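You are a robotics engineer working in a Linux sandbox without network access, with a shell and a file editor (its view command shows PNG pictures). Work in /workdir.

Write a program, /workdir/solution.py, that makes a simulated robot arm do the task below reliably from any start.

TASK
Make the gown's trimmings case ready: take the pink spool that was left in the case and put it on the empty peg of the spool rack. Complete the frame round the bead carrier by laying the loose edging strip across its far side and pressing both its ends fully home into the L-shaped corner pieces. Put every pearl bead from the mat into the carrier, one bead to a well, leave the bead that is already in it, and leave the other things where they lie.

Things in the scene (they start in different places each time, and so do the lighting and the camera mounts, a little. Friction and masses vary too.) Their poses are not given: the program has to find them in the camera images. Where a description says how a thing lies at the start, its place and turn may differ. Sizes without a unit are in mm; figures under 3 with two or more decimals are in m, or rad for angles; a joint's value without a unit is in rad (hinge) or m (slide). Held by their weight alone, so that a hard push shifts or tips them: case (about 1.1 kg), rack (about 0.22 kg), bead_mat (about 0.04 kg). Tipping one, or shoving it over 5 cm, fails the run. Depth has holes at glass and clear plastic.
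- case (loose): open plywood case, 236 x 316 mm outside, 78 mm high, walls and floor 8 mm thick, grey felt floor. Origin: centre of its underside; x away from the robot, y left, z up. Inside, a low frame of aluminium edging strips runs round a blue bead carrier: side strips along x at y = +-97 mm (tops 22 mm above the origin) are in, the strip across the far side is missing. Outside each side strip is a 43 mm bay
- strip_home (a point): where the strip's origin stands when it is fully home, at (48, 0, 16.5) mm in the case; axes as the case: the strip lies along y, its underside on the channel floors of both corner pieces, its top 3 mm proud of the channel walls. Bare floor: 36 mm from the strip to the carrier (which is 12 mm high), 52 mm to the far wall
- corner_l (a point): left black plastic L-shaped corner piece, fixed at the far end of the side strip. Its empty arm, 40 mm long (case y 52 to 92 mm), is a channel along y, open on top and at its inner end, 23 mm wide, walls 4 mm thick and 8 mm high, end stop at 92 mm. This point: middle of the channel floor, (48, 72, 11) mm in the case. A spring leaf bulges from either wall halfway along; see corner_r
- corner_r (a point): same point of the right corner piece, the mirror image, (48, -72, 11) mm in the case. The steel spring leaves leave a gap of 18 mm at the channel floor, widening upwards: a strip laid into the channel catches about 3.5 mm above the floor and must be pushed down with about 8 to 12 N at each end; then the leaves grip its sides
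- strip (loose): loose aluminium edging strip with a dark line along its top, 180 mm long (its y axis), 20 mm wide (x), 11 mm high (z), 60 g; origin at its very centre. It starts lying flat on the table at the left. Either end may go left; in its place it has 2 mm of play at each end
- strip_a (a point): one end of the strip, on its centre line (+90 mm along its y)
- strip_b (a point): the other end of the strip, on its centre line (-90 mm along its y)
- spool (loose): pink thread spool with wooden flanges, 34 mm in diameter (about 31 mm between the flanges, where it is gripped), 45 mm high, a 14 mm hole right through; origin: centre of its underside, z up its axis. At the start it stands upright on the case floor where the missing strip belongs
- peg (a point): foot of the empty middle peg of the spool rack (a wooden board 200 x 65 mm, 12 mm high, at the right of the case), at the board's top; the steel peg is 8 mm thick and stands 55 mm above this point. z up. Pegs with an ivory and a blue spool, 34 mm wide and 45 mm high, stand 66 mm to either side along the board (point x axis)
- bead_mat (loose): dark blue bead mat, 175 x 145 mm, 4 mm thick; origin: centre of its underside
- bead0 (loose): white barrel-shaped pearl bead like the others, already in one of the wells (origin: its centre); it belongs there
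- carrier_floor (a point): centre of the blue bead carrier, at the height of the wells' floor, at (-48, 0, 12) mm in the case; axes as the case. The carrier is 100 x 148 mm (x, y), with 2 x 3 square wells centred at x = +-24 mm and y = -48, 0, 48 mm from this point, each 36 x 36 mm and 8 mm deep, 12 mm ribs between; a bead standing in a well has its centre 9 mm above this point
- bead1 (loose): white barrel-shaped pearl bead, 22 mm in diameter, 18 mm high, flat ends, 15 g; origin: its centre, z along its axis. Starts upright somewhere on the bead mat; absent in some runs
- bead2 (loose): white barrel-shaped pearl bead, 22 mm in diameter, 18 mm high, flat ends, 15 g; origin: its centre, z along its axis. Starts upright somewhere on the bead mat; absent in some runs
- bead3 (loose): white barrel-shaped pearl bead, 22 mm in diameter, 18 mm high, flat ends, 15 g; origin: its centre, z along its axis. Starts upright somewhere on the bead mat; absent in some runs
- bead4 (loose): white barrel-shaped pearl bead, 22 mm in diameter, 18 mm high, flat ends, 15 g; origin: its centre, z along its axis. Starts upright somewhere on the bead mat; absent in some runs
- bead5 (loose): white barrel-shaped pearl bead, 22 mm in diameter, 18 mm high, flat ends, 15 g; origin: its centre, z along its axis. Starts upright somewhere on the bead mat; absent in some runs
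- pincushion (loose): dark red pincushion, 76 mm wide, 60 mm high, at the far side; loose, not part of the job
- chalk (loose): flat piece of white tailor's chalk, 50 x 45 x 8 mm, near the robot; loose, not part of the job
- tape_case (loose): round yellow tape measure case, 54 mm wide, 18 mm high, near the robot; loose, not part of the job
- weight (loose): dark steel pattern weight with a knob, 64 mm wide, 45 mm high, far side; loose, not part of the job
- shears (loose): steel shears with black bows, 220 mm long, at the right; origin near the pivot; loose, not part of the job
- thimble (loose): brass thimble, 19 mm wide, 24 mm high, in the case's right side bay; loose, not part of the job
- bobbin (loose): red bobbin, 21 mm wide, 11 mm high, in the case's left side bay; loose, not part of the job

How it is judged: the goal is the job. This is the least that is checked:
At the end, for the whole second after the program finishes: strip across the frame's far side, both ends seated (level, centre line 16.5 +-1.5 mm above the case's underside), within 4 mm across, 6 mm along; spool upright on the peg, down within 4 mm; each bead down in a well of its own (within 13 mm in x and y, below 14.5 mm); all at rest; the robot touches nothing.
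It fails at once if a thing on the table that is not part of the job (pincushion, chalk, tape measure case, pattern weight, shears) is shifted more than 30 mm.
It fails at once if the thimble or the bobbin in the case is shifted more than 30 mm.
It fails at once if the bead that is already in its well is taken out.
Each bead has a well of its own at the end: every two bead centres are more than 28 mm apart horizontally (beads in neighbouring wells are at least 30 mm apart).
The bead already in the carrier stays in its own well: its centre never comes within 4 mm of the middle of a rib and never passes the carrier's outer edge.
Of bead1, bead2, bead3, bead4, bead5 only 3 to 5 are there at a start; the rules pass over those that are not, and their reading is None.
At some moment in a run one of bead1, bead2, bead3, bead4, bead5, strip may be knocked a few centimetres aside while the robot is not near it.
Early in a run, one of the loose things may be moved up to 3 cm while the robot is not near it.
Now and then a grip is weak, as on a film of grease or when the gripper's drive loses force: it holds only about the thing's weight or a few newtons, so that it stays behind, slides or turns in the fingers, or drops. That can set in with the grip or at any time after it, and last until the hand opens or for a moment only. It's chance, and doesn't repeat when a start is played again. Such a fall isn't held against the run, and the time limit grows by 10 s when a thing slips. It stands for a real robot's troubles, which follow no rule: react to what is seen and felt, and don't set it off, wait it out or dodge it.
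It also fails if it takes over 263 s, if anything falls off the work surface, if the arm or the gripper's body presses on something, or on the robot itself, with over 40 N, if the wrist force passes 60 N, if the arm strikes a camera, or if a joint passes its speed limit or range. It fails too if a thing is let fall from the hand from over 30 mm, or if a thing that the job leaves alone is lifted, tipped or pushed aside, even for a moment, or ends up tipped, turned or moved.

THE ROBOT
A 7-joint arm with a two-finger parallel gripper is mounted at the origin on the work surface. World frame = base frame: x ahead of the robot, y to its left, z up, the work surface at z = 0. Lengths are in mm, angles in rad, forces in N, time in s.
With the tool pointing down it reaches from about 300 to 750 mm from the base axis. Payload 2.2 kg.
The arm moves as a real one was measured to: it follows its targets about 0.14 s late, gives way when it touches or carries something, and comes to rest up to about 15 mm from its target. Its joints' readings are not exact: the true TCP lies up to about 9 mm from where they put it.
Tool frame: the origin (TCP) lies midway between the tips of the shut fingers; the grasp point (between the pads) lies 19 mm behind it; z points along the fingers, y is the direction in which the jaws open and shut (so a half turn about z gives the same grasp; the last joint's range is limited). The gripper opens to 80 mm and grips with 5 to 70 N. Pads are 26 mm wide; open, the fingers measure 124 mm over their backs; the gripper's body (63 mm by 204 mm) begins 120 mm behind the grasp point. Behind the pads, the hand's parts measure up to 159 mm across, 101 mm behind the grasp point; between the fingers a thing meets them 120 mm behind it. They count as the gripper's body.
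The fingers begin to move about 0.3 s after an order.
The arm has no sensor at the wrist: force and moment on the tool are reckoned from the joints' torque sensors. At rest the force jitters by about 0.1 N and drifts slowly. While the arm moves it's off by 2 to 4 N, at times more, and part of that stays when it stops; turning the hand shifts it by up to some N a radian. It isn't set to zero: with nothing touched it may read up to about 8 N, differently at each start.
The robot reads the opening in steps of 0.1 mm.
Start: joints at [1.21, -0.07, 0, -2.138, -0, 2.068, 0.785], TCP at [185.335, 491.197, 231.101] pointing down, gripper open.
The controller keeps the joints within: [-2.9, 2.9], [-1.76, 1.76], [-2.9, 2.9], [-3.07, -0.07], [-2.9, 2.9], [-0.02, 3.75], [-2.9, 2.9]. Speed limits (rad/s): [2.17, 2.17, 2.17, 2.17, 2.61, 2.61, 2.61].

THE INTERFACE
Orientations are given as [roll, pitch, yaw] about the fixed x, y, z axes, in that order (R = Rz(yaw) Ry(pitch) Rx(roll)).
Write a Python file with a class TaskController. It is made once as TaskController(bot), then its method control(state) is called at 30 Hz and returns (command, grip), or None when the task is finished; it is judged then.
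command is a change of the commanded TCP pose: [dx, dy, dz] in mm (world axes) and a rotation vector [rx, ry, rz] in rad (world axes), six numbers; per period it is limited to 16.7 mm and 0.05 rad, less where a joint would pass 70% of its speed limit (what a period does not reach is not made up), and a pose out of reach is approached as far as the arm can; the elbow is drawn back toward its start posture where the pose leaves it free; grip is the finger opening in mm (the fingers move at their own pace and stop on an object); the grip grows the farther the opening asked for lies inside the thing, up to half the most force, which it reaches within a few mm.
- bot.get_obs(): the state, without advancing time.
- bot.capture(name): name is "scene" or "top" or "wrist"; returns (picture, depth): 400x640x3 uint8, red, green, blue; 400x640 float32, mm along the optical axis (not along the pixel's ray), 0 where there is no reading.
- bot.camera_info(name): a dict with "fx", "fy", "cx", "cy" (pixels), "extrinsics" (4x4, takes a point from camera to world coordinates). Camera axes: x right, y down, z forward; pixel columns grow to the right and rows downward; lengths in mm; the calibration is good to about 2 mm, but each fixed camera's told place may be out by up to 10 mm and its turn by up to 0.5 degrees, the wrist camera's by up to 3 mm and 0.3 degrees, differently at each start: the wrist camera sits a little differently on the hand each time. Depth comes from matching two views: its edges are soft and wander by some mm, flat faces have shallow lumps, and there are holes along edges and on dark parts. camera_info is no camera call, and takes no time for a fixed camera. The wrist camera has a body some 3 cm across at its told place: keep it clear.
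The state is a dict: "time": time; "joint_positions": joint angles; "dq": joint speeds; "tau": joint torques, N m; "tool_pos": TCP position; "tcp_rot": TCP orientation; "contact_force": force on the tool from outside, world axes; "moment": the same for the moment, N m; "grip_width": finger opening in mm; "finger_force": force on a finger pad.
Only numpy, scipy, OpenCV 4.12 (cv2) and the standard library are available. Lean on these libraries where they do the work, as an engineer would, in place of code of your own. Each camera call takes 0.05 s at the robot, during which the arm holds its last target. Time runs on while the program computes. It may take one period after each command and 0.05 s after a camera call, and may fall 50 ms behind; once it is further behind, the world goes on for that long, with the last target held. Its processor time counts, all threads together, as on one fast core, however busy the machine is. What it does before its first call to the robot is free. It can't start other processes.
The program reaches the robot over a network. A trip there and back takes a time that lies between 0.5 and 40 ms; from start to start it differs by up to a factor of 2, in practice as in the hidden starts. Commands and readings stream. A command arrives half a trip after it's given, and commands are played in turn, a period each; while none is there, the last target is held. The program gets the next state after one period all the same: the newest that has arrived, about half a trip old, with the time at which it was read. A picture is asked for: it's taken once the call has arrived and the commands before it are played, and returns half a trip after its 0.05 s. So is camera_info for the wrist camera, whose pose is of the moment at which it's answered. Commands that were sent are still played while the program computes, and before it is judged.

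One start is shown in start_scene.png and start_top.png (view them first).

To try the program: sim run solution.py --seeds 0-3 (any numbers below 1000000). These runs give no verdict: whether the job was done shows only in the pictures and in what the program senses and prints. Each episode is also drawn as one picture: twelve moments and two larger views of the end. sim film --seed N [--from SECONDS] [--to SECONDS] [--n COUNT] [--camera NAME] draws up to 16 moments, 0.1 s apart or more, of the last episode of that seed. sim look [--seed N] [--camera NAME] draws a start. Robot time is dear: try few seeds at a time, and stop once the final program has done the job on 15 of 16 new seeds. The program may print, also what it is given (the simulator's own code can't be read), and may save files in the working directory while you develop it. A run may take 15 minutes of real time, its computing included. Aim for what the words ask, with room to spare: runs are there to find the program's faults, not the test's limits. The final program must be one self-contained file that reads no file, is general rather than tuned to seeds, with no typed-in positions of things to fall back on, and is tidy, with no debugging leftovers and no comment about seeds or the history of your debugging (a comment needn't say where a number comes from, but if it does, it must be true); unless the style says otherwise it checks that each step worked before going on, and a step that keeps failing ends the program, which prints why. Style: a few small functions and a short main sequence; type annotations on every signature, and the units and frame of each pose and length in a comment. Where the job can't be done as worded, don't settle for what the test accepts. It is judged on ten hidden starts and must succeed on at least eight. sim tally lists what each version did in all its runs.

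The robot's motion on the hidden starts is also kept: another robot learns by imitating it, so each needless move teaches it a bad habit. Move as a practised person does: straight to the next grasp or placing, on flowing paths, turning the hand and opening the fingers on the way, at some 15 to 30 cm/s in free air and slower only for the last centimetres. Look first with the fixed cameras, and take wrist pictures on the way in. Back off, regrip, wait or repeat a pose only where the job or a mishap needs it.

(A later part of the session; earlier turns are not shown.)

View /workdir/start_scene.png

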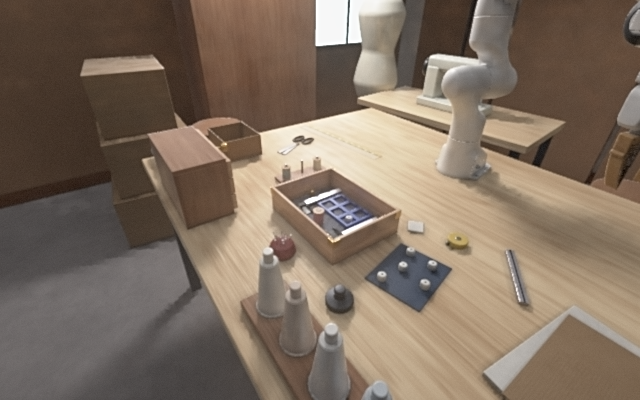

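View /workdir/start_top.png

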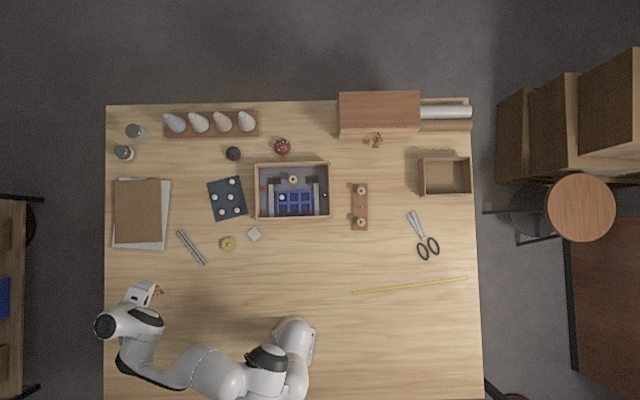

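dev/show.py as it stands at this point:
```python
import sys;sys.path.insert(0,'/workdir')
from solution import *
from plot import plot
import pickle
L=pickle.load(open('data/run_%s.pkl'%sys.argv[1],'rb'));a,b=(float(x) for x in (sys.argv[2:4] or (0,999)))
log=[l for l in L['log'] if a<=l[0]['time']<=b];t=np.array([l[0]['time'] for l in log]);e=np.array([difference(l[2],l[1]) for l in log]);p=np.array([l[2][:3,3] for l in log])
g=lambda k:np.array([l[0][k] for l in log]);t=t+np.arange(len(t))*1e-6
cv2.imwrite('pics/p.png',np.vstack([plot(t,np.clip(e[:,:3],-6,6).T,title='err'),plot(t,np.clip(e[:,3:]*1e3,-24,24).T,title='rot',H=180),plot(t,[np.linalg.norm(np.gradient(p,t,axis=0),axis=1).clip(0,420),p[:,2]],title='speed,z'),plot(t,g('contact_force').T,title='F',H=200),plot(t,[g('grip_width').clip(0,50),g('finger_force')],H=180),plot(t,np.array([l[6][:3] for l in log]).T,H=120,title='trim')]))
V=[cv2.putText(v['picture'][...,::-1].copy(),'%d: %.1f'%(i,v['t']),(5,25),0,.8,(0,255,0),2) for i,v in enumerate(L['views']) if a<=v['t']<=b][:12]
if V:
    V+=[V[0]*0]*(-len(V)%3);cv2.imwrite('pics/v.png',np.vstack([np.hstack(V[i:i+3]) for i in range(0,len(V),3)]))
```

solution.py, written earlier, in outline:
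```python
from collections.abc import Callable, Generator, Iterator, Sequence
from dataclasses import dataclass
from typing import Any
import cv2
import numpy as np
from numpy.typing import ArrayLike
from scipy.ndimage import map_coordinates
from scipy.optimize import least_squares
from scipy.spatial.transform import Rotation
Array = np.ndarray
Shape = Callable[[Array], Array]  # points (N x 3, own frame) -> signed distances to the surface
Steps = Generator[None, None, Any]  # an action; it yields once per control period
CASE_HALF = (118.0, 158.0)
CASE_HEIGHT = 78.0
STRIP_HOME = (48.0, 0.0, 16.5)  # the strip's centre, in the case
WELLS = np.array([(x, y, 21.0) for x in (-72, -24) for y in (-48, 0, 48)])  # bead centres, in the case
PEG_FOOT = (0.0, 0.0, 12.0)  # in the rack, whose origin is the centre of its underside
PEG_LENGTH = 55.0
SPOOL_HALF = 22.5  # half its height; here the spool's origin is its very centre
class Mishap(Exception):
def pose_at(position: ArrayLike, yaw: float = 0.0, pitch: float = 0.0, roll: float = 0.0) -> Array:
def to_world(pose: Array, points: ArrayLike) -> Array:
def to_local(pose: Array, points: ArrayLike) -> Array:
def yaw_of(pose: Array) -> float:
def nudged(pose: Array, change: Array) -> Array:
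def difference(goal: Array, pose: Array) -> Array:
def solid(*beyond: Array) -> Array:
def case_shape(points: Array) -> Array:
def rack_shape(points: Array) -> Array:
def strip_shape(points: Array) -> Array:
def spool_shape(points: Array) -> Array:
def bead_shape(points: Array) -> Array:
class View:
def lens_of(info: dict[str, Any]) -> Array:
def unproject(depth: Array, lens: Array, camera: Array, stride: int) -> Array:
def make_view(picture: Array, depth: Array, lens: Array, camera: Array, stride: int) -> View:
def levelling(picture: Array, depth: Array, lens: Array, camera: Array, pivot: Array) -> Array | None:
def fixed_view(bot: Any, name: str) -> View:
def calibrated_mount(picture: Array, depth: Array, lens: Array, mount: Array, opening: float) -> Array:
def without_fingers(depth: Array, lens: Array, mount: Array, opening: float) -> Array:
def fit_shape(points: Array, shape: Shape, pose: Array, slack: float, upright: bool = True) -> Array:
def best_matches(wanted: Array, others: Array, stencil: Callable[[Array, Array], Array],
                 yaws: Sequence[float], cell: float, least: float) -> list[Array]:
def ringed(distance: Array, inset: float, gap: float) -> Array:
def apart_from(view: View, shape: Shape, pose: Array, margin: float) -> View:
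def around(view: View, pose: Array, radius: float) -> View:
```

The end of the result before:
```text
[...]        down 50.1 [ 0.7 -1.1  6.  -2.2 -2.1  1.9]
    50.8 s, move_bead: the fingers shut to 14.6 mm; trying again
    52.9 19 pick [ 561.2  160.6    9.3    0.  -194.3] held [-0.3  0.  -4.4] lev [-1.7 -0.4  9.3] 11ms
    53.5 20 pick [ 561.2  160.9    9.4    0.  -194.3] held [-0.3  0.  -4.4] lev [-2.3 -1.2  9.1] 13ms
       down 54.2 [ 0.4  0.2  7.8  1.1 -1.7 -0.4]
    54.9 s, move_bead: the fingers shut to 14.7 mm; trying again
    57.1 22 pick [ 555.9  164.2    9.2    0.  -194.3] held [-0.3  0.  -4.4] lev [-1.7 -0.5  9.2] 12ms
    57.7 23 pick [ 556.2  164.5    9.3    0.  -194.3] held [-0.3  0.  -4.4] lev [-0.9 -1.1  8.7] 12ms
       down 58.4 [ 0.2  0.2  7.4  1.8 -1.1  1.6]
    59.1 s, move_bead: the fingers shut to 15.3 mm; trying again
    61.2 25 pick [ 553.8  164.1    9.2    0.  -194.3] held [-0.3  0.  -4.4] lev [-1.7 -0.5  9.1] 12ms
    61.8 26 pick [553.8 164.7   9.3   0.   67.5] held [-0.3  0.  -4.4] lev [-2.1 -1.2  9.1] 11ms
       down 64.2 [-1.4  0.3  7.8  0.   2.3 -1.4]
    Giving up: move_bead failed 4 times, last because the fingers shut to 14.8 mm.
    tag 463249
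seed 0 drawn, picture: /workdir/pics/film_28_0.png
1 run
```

```bash
cd /workdir; python3 dev/show.py 463249 30 66; cp pics/p.png pics/p2.png; cp pics/v.png pics/v2.png; python3 dev/show.py 463249 0 31
```

View /workdir/pics/p.png

View /workdir/pics/v.png

View /workdir/pics/p2.png

View /workdir/pics/v2.png

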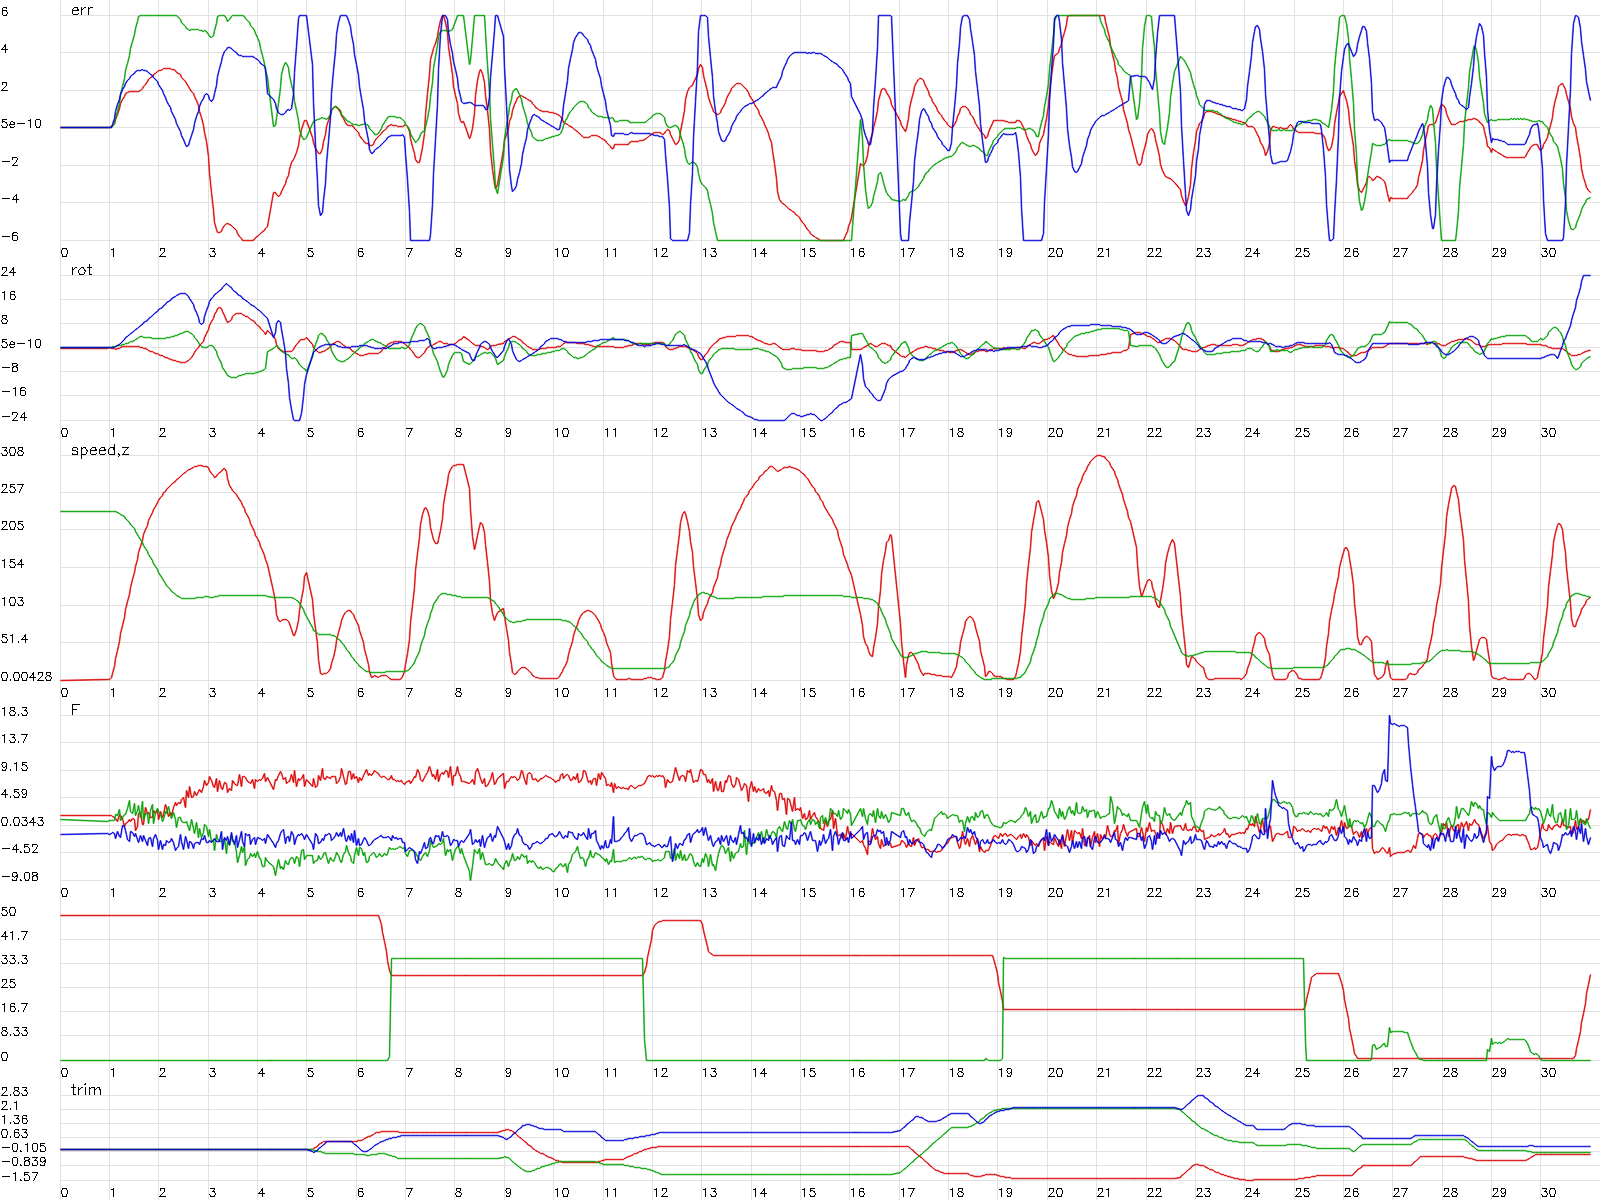

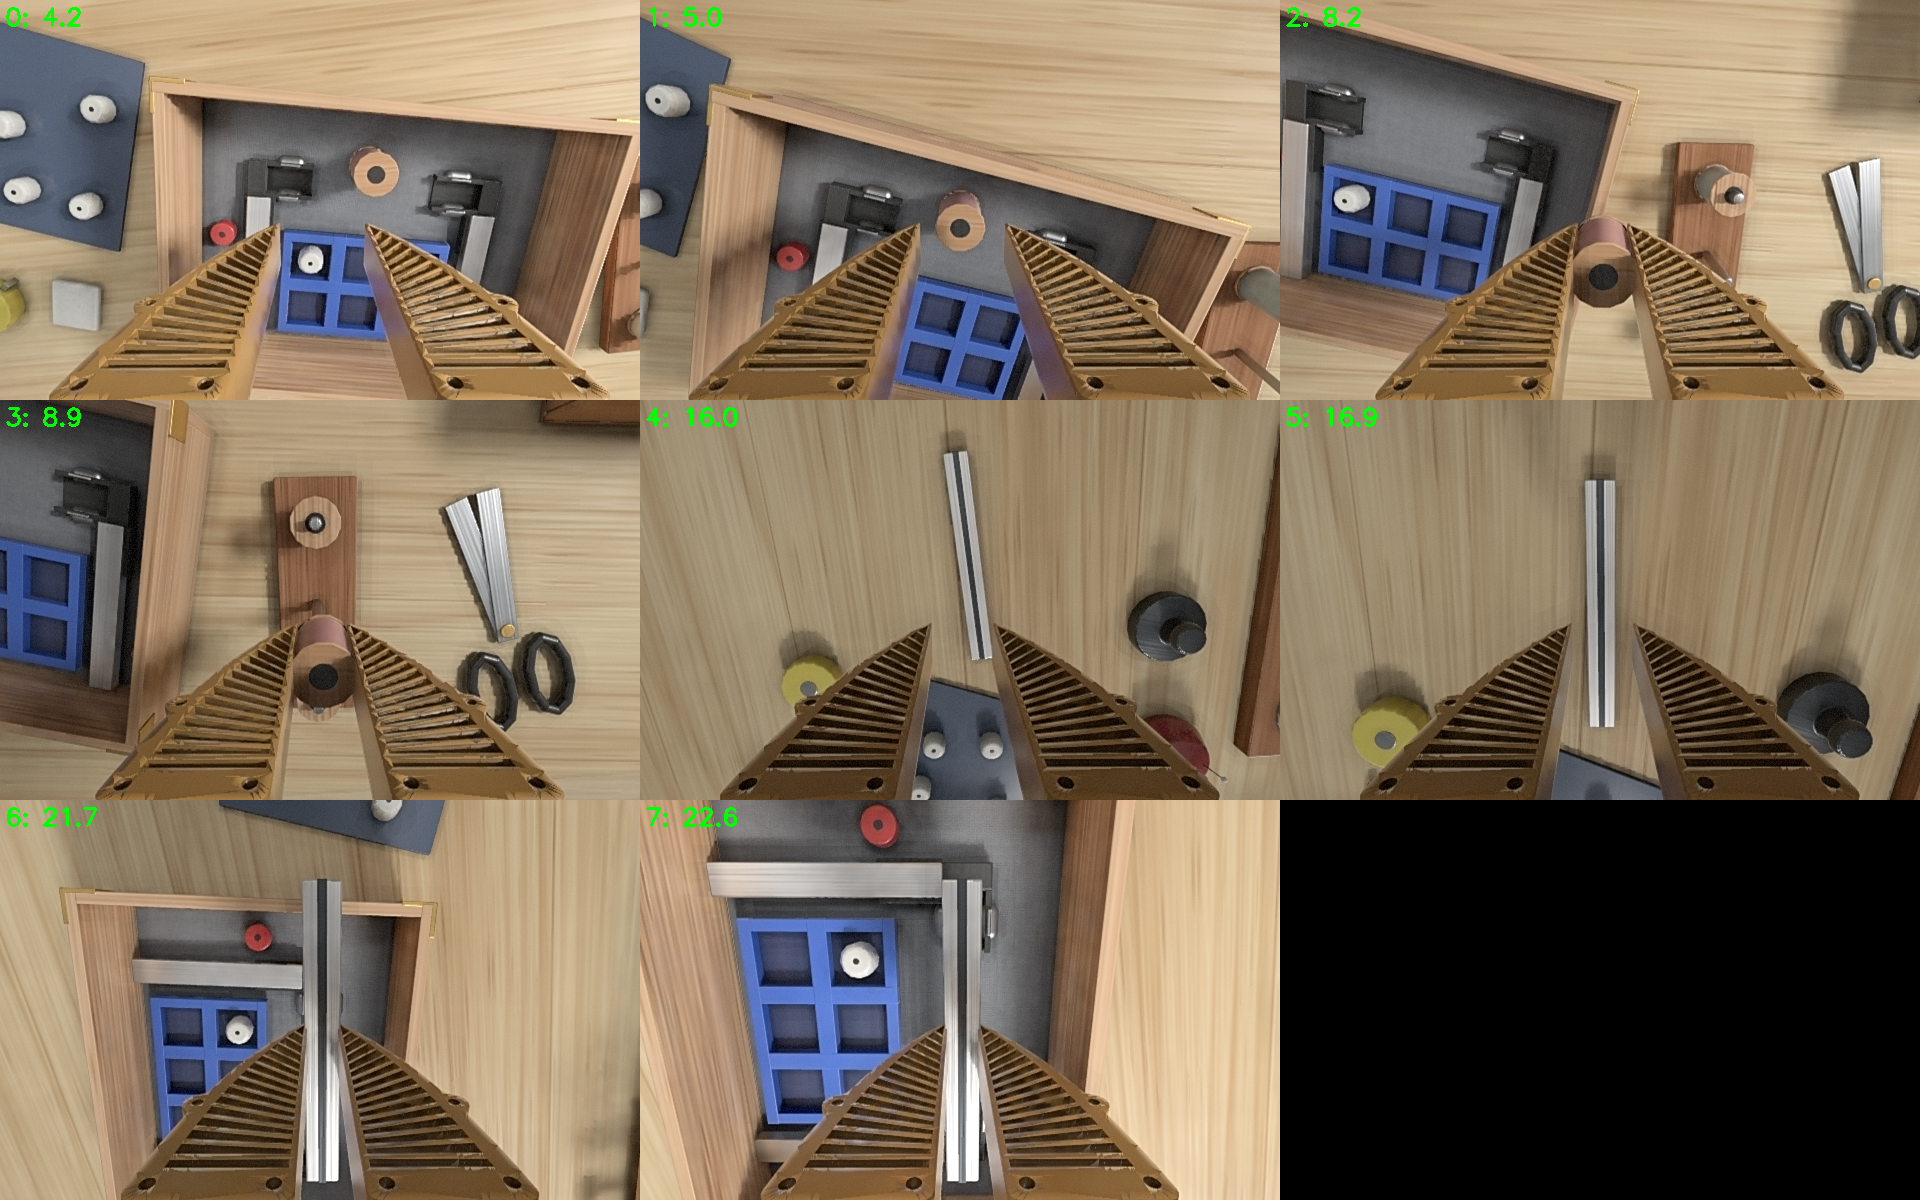

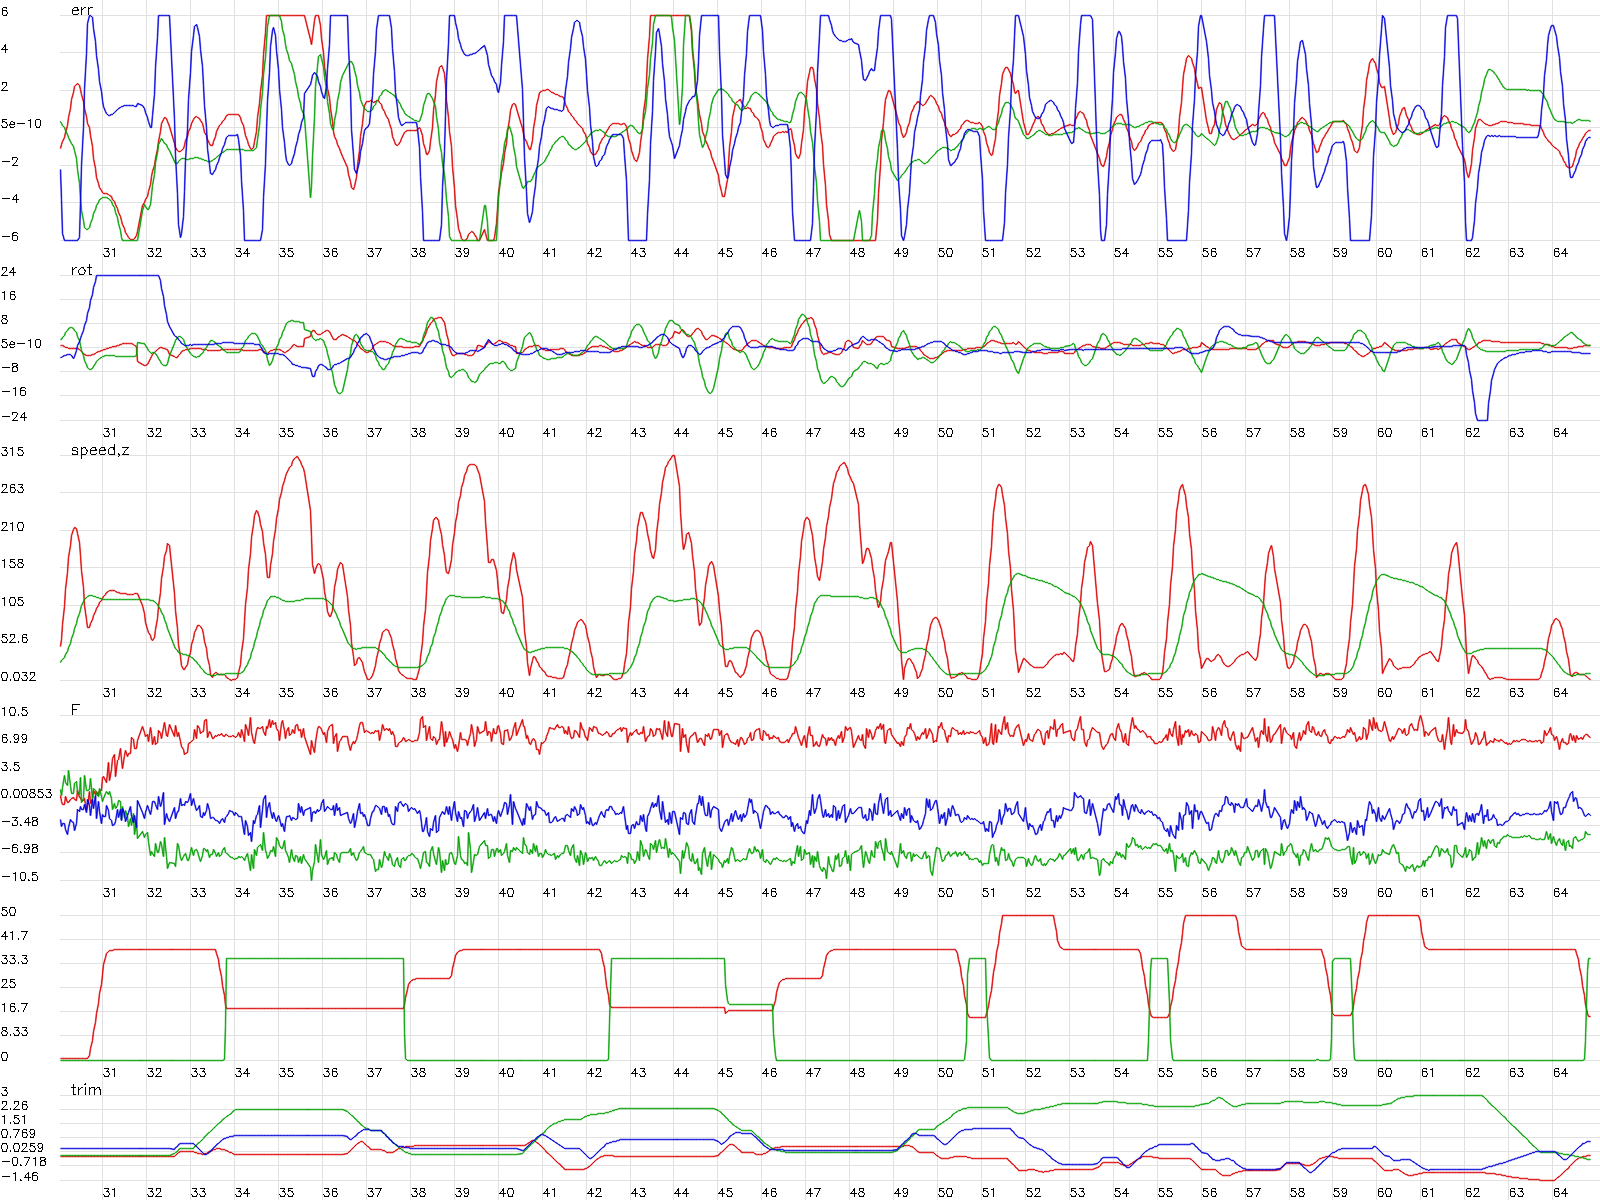

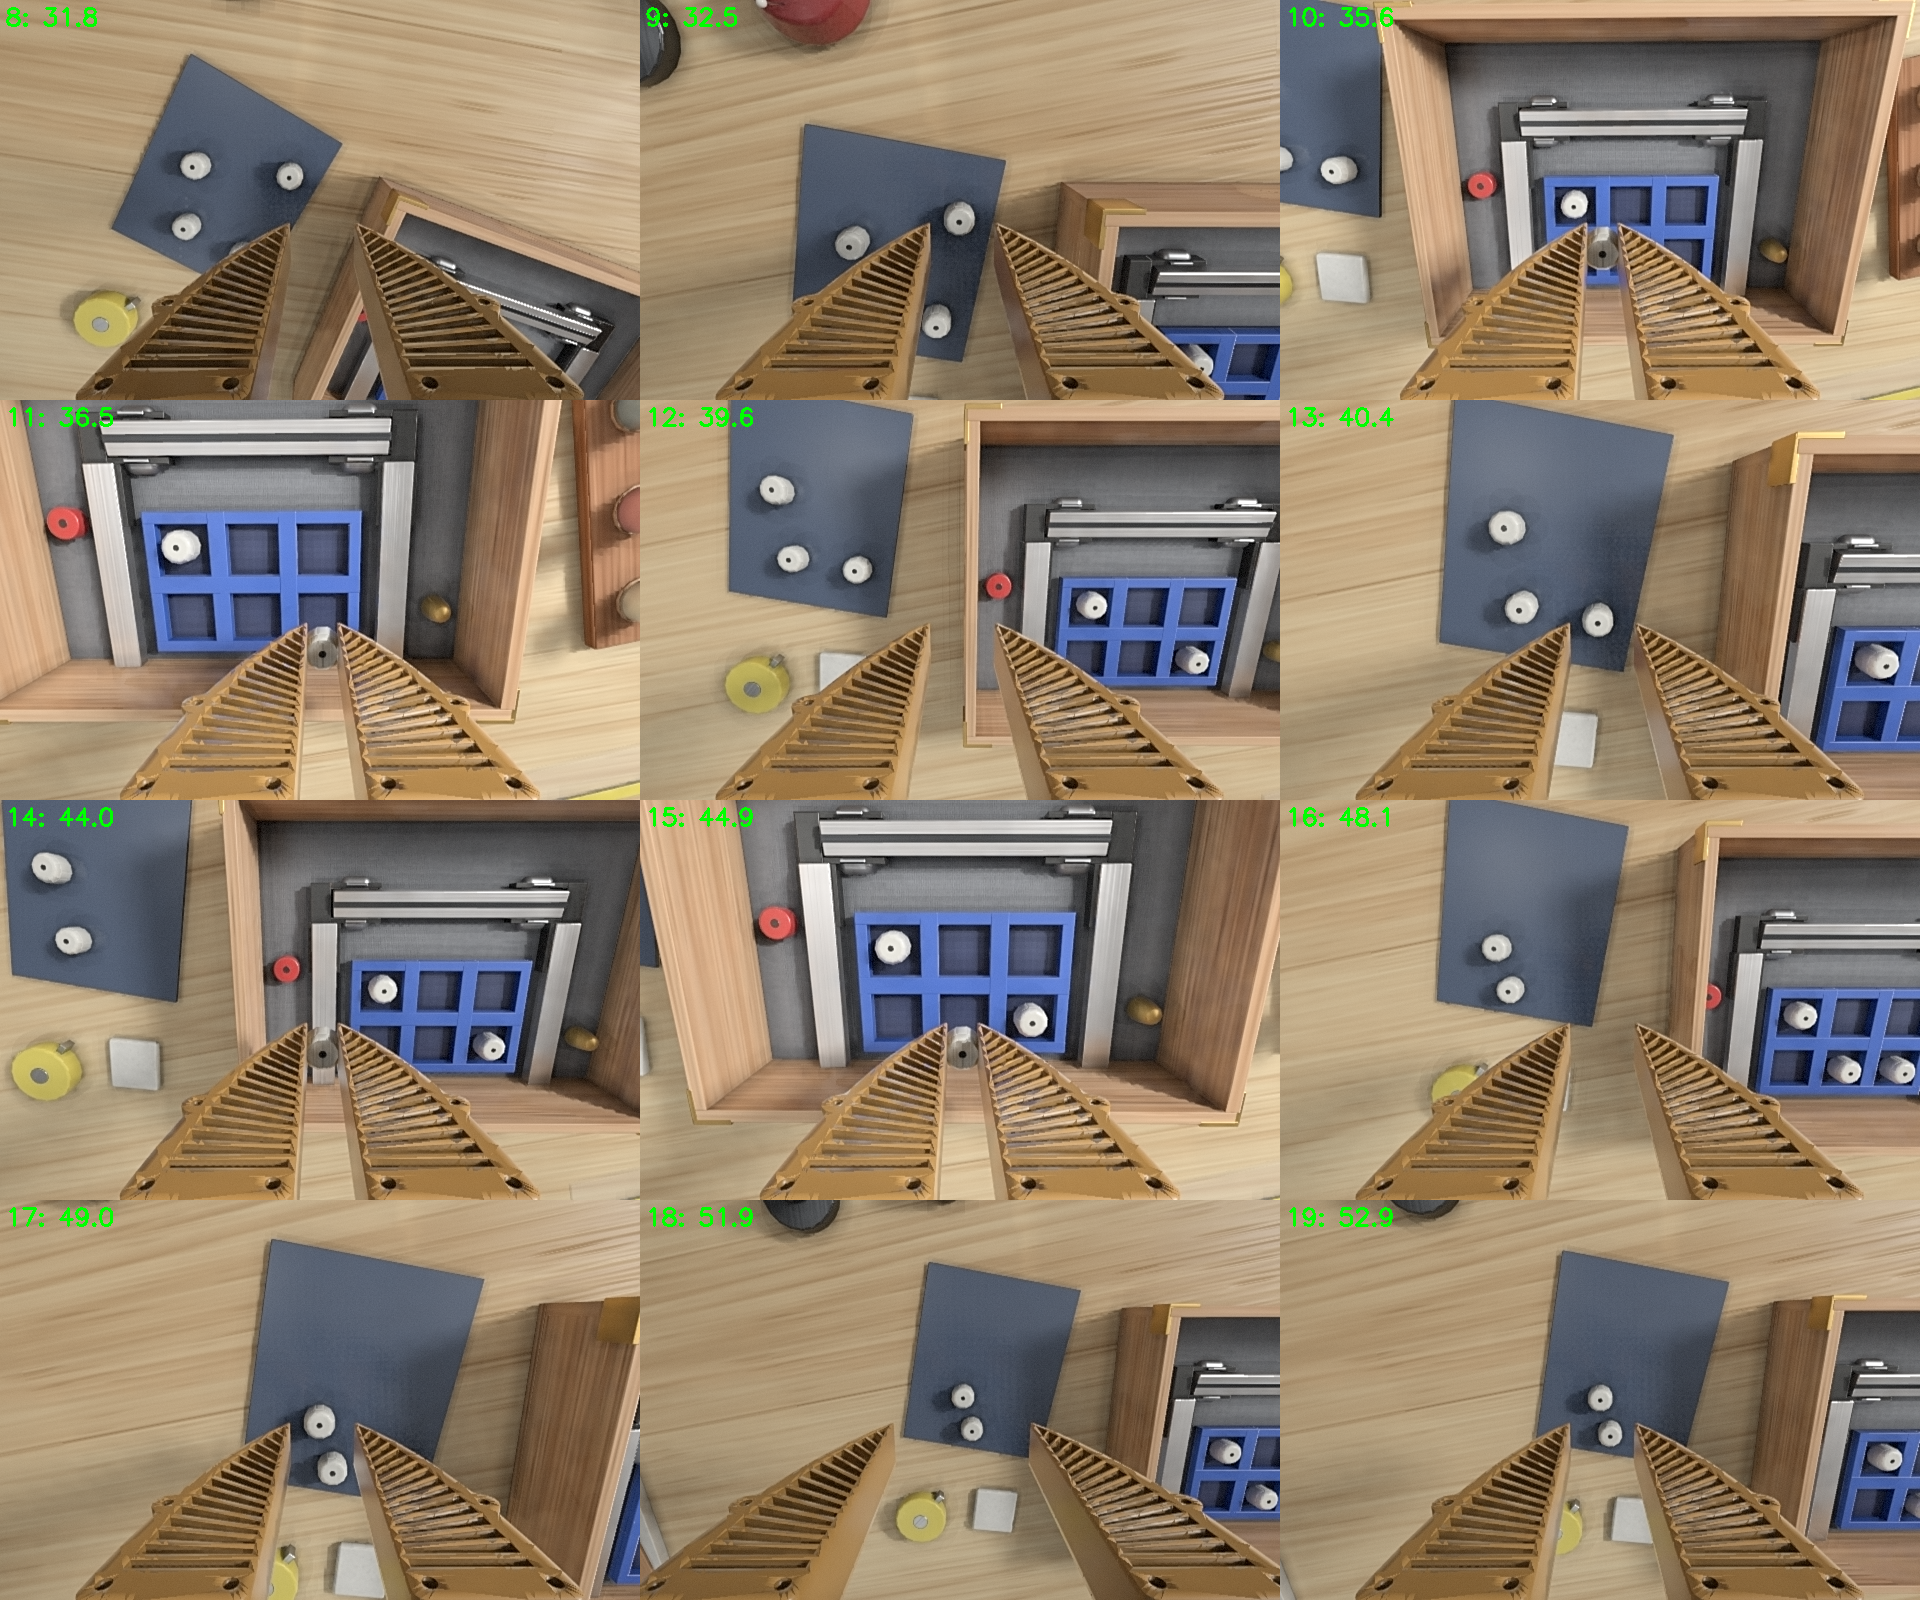

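```bash
cd /workdir; cat > dev/ident4.py <<'E'
import sys;sys.path.insert(0,'/workdir')
from solution import *
import pickle
from scipy.ndimage import gaussian_filter1d as G
np.set_printoptions(precision=3,suppress=True,linewidth=170)
for tag in sys.argv[1:]:
  log=pickle.load(open('data/run_%s.pkl'%tag,'rb'))['log'][2:]
  t=np.array([l[0]['time'] for l in log]);q=np.array([l[0]['joint_positions'] for l in log]);dq=np.gradient(q,t,axis=0);ddq=np.gradient(dq,t,axis=0)
  ok=np.convolve(np.r_[0,np.diff(t)]>.04,np.ones(7),'same')==0
  ok&=np.convolve([l[4]>0 for l in log],np.ones(15),'same')==0
  T=[];NN=[]
  for i,l in enumerate(log):
    J,F=jacobians(l[0]);P=read_pose(l[0]);e=.3*difference(log[i-2][3],P)+.7*difference(log[i-3][3],P)
    e=np.linalg.pinv(J)@(e*TO_SI);n=np.linalg.svd(J)[2][-1];n/=n[2]
    tau=(JOINT_SPRINGS+F.T@FLANGE_SPRINGS@F)@e-(np.diag([4,6,5,5,3,2,1])+F.T@np.diag([29,29,29,2,2,2])@F)@dq[i]-4.2*F[:3].T@F[:3]@ddq[i]
    k=JOINT_SPRINGS@n;tau-=k*(tau[2]-(FRICTION_BIAS[2]+FRICTION[2]*np.sign(dq[i,2])))/k[2];T.append(tau)
  T=np.array(T);mv=(abs(dq)>.004)&(ok&(abs(dq).max(1)<.2))[:,None]
  for j in (1,3,4,5,6):print(j+1,[np.percentile(T[mv[:,j]&(dq[:,j]*s>0),j],[20,50,80]) for s in(-1,1)])
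  for a in(-1,1):
    for b in(-1,1):
      m=mv[:,0]&mv[:,2]&(dq[:,0]*a>0)&(dq[:,2]*b>0)
      if m.any():print('j1',a,'j3',b,m.sum(),np.percentile(T[m,0],[20,50,80]))
  r=np.array([l[1][:3,3] for l in log]);p=np.array([l[2][:3,3] for l in log]);v=np.gradient(G(r,1,axis=0),t,axis=0);a=np.gradient(v,t,axis=0)
  for k in range(3):print(np.linalg.lstsq(np.c_[v[ok,k],a[ok,k],np.ones(ok.sum())],(r-p)[ok,k],rcond=None)[0])
print([(round(l[0]['time'],2),round(l[0]['grip_width'],1),round(l[0]['finger_force'],1)) for l in log if 44.95<l[0]['time']<45.3 or 42.4<l[0]['time']<42.6 or 50.55<l[0]['time']<50.8 or 6.6<l[0]['time']<6.8])
E
python3 dev/ident4.py 463249
```

```text
2 [array([-3.32 , -2.748, -2.563]), array([-0.091,  0.437,  0.92 ])]
4 [array([-0.823, -0.578, -0.529]), array([1.177, 1.271, 1.371])]
5 [array([-0.779, -0.715, -0.673]), array([1.129, 1.325, 1.458])]
6 [array([-0.433, -0.313, -0.233]), array([0.296, 0.365, 0.432])]
7 [array([-0.439, -0.422, -0.35 ]), array([0.415, 0.427, 0.444])]
j1 -1 j3 -1 6 [-2.431 -2.414 -2.287]
j1 -1 j3 1 261 [-1.535 -1.285 -1.154]
j1 1 j3 -1 222 [1.436 1.515 1.69 ]
j1 1 j3 1 4 [1.655 1.761 1.841]
[ 0.046 -0.004 -0.579]
[ 0.03  -0.     0.212]
[ 0.048  0.001 -0.396]
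[(6.61, 37.6, 0.0), (6.64, 34.2, 0.0), (6.67, 31.0, 1.2), (6.71, 29.0, 35.0), (6.74, 29.0, 35.0), (6.78, 29.0, 35.0), (42.41, 31.8, 0.0), (42.44, 28.8, 0.0), (42.48, 25.6, 0.0), (42.51, 22.3, 0.1), (42.54, 19.1, 12.8), (42.58, 18.0, 35.0), (45.01, 18.0, 35.0), (45.04, 18.0, 35.0), (45.08, 18.0, 35.0), (45.11, 18.0, 35.0), (45.14, 18.0, 35.0), (45.17, 16.2, 26.1), (45.21, 16.8, 20.5), (45.24, 17.0, 19.4), (45.27, 17.1, 19.1), (50.58, 25.6, 0.0), (50.62, 22.3, 0.0), (50.65, 19.0, 6.5), (50.68, 16.0, 29.5), (50.72, 14.7, 35.0), (50.75, 14.6, 35.0), (50.78, 14.6, 35.0)]
```

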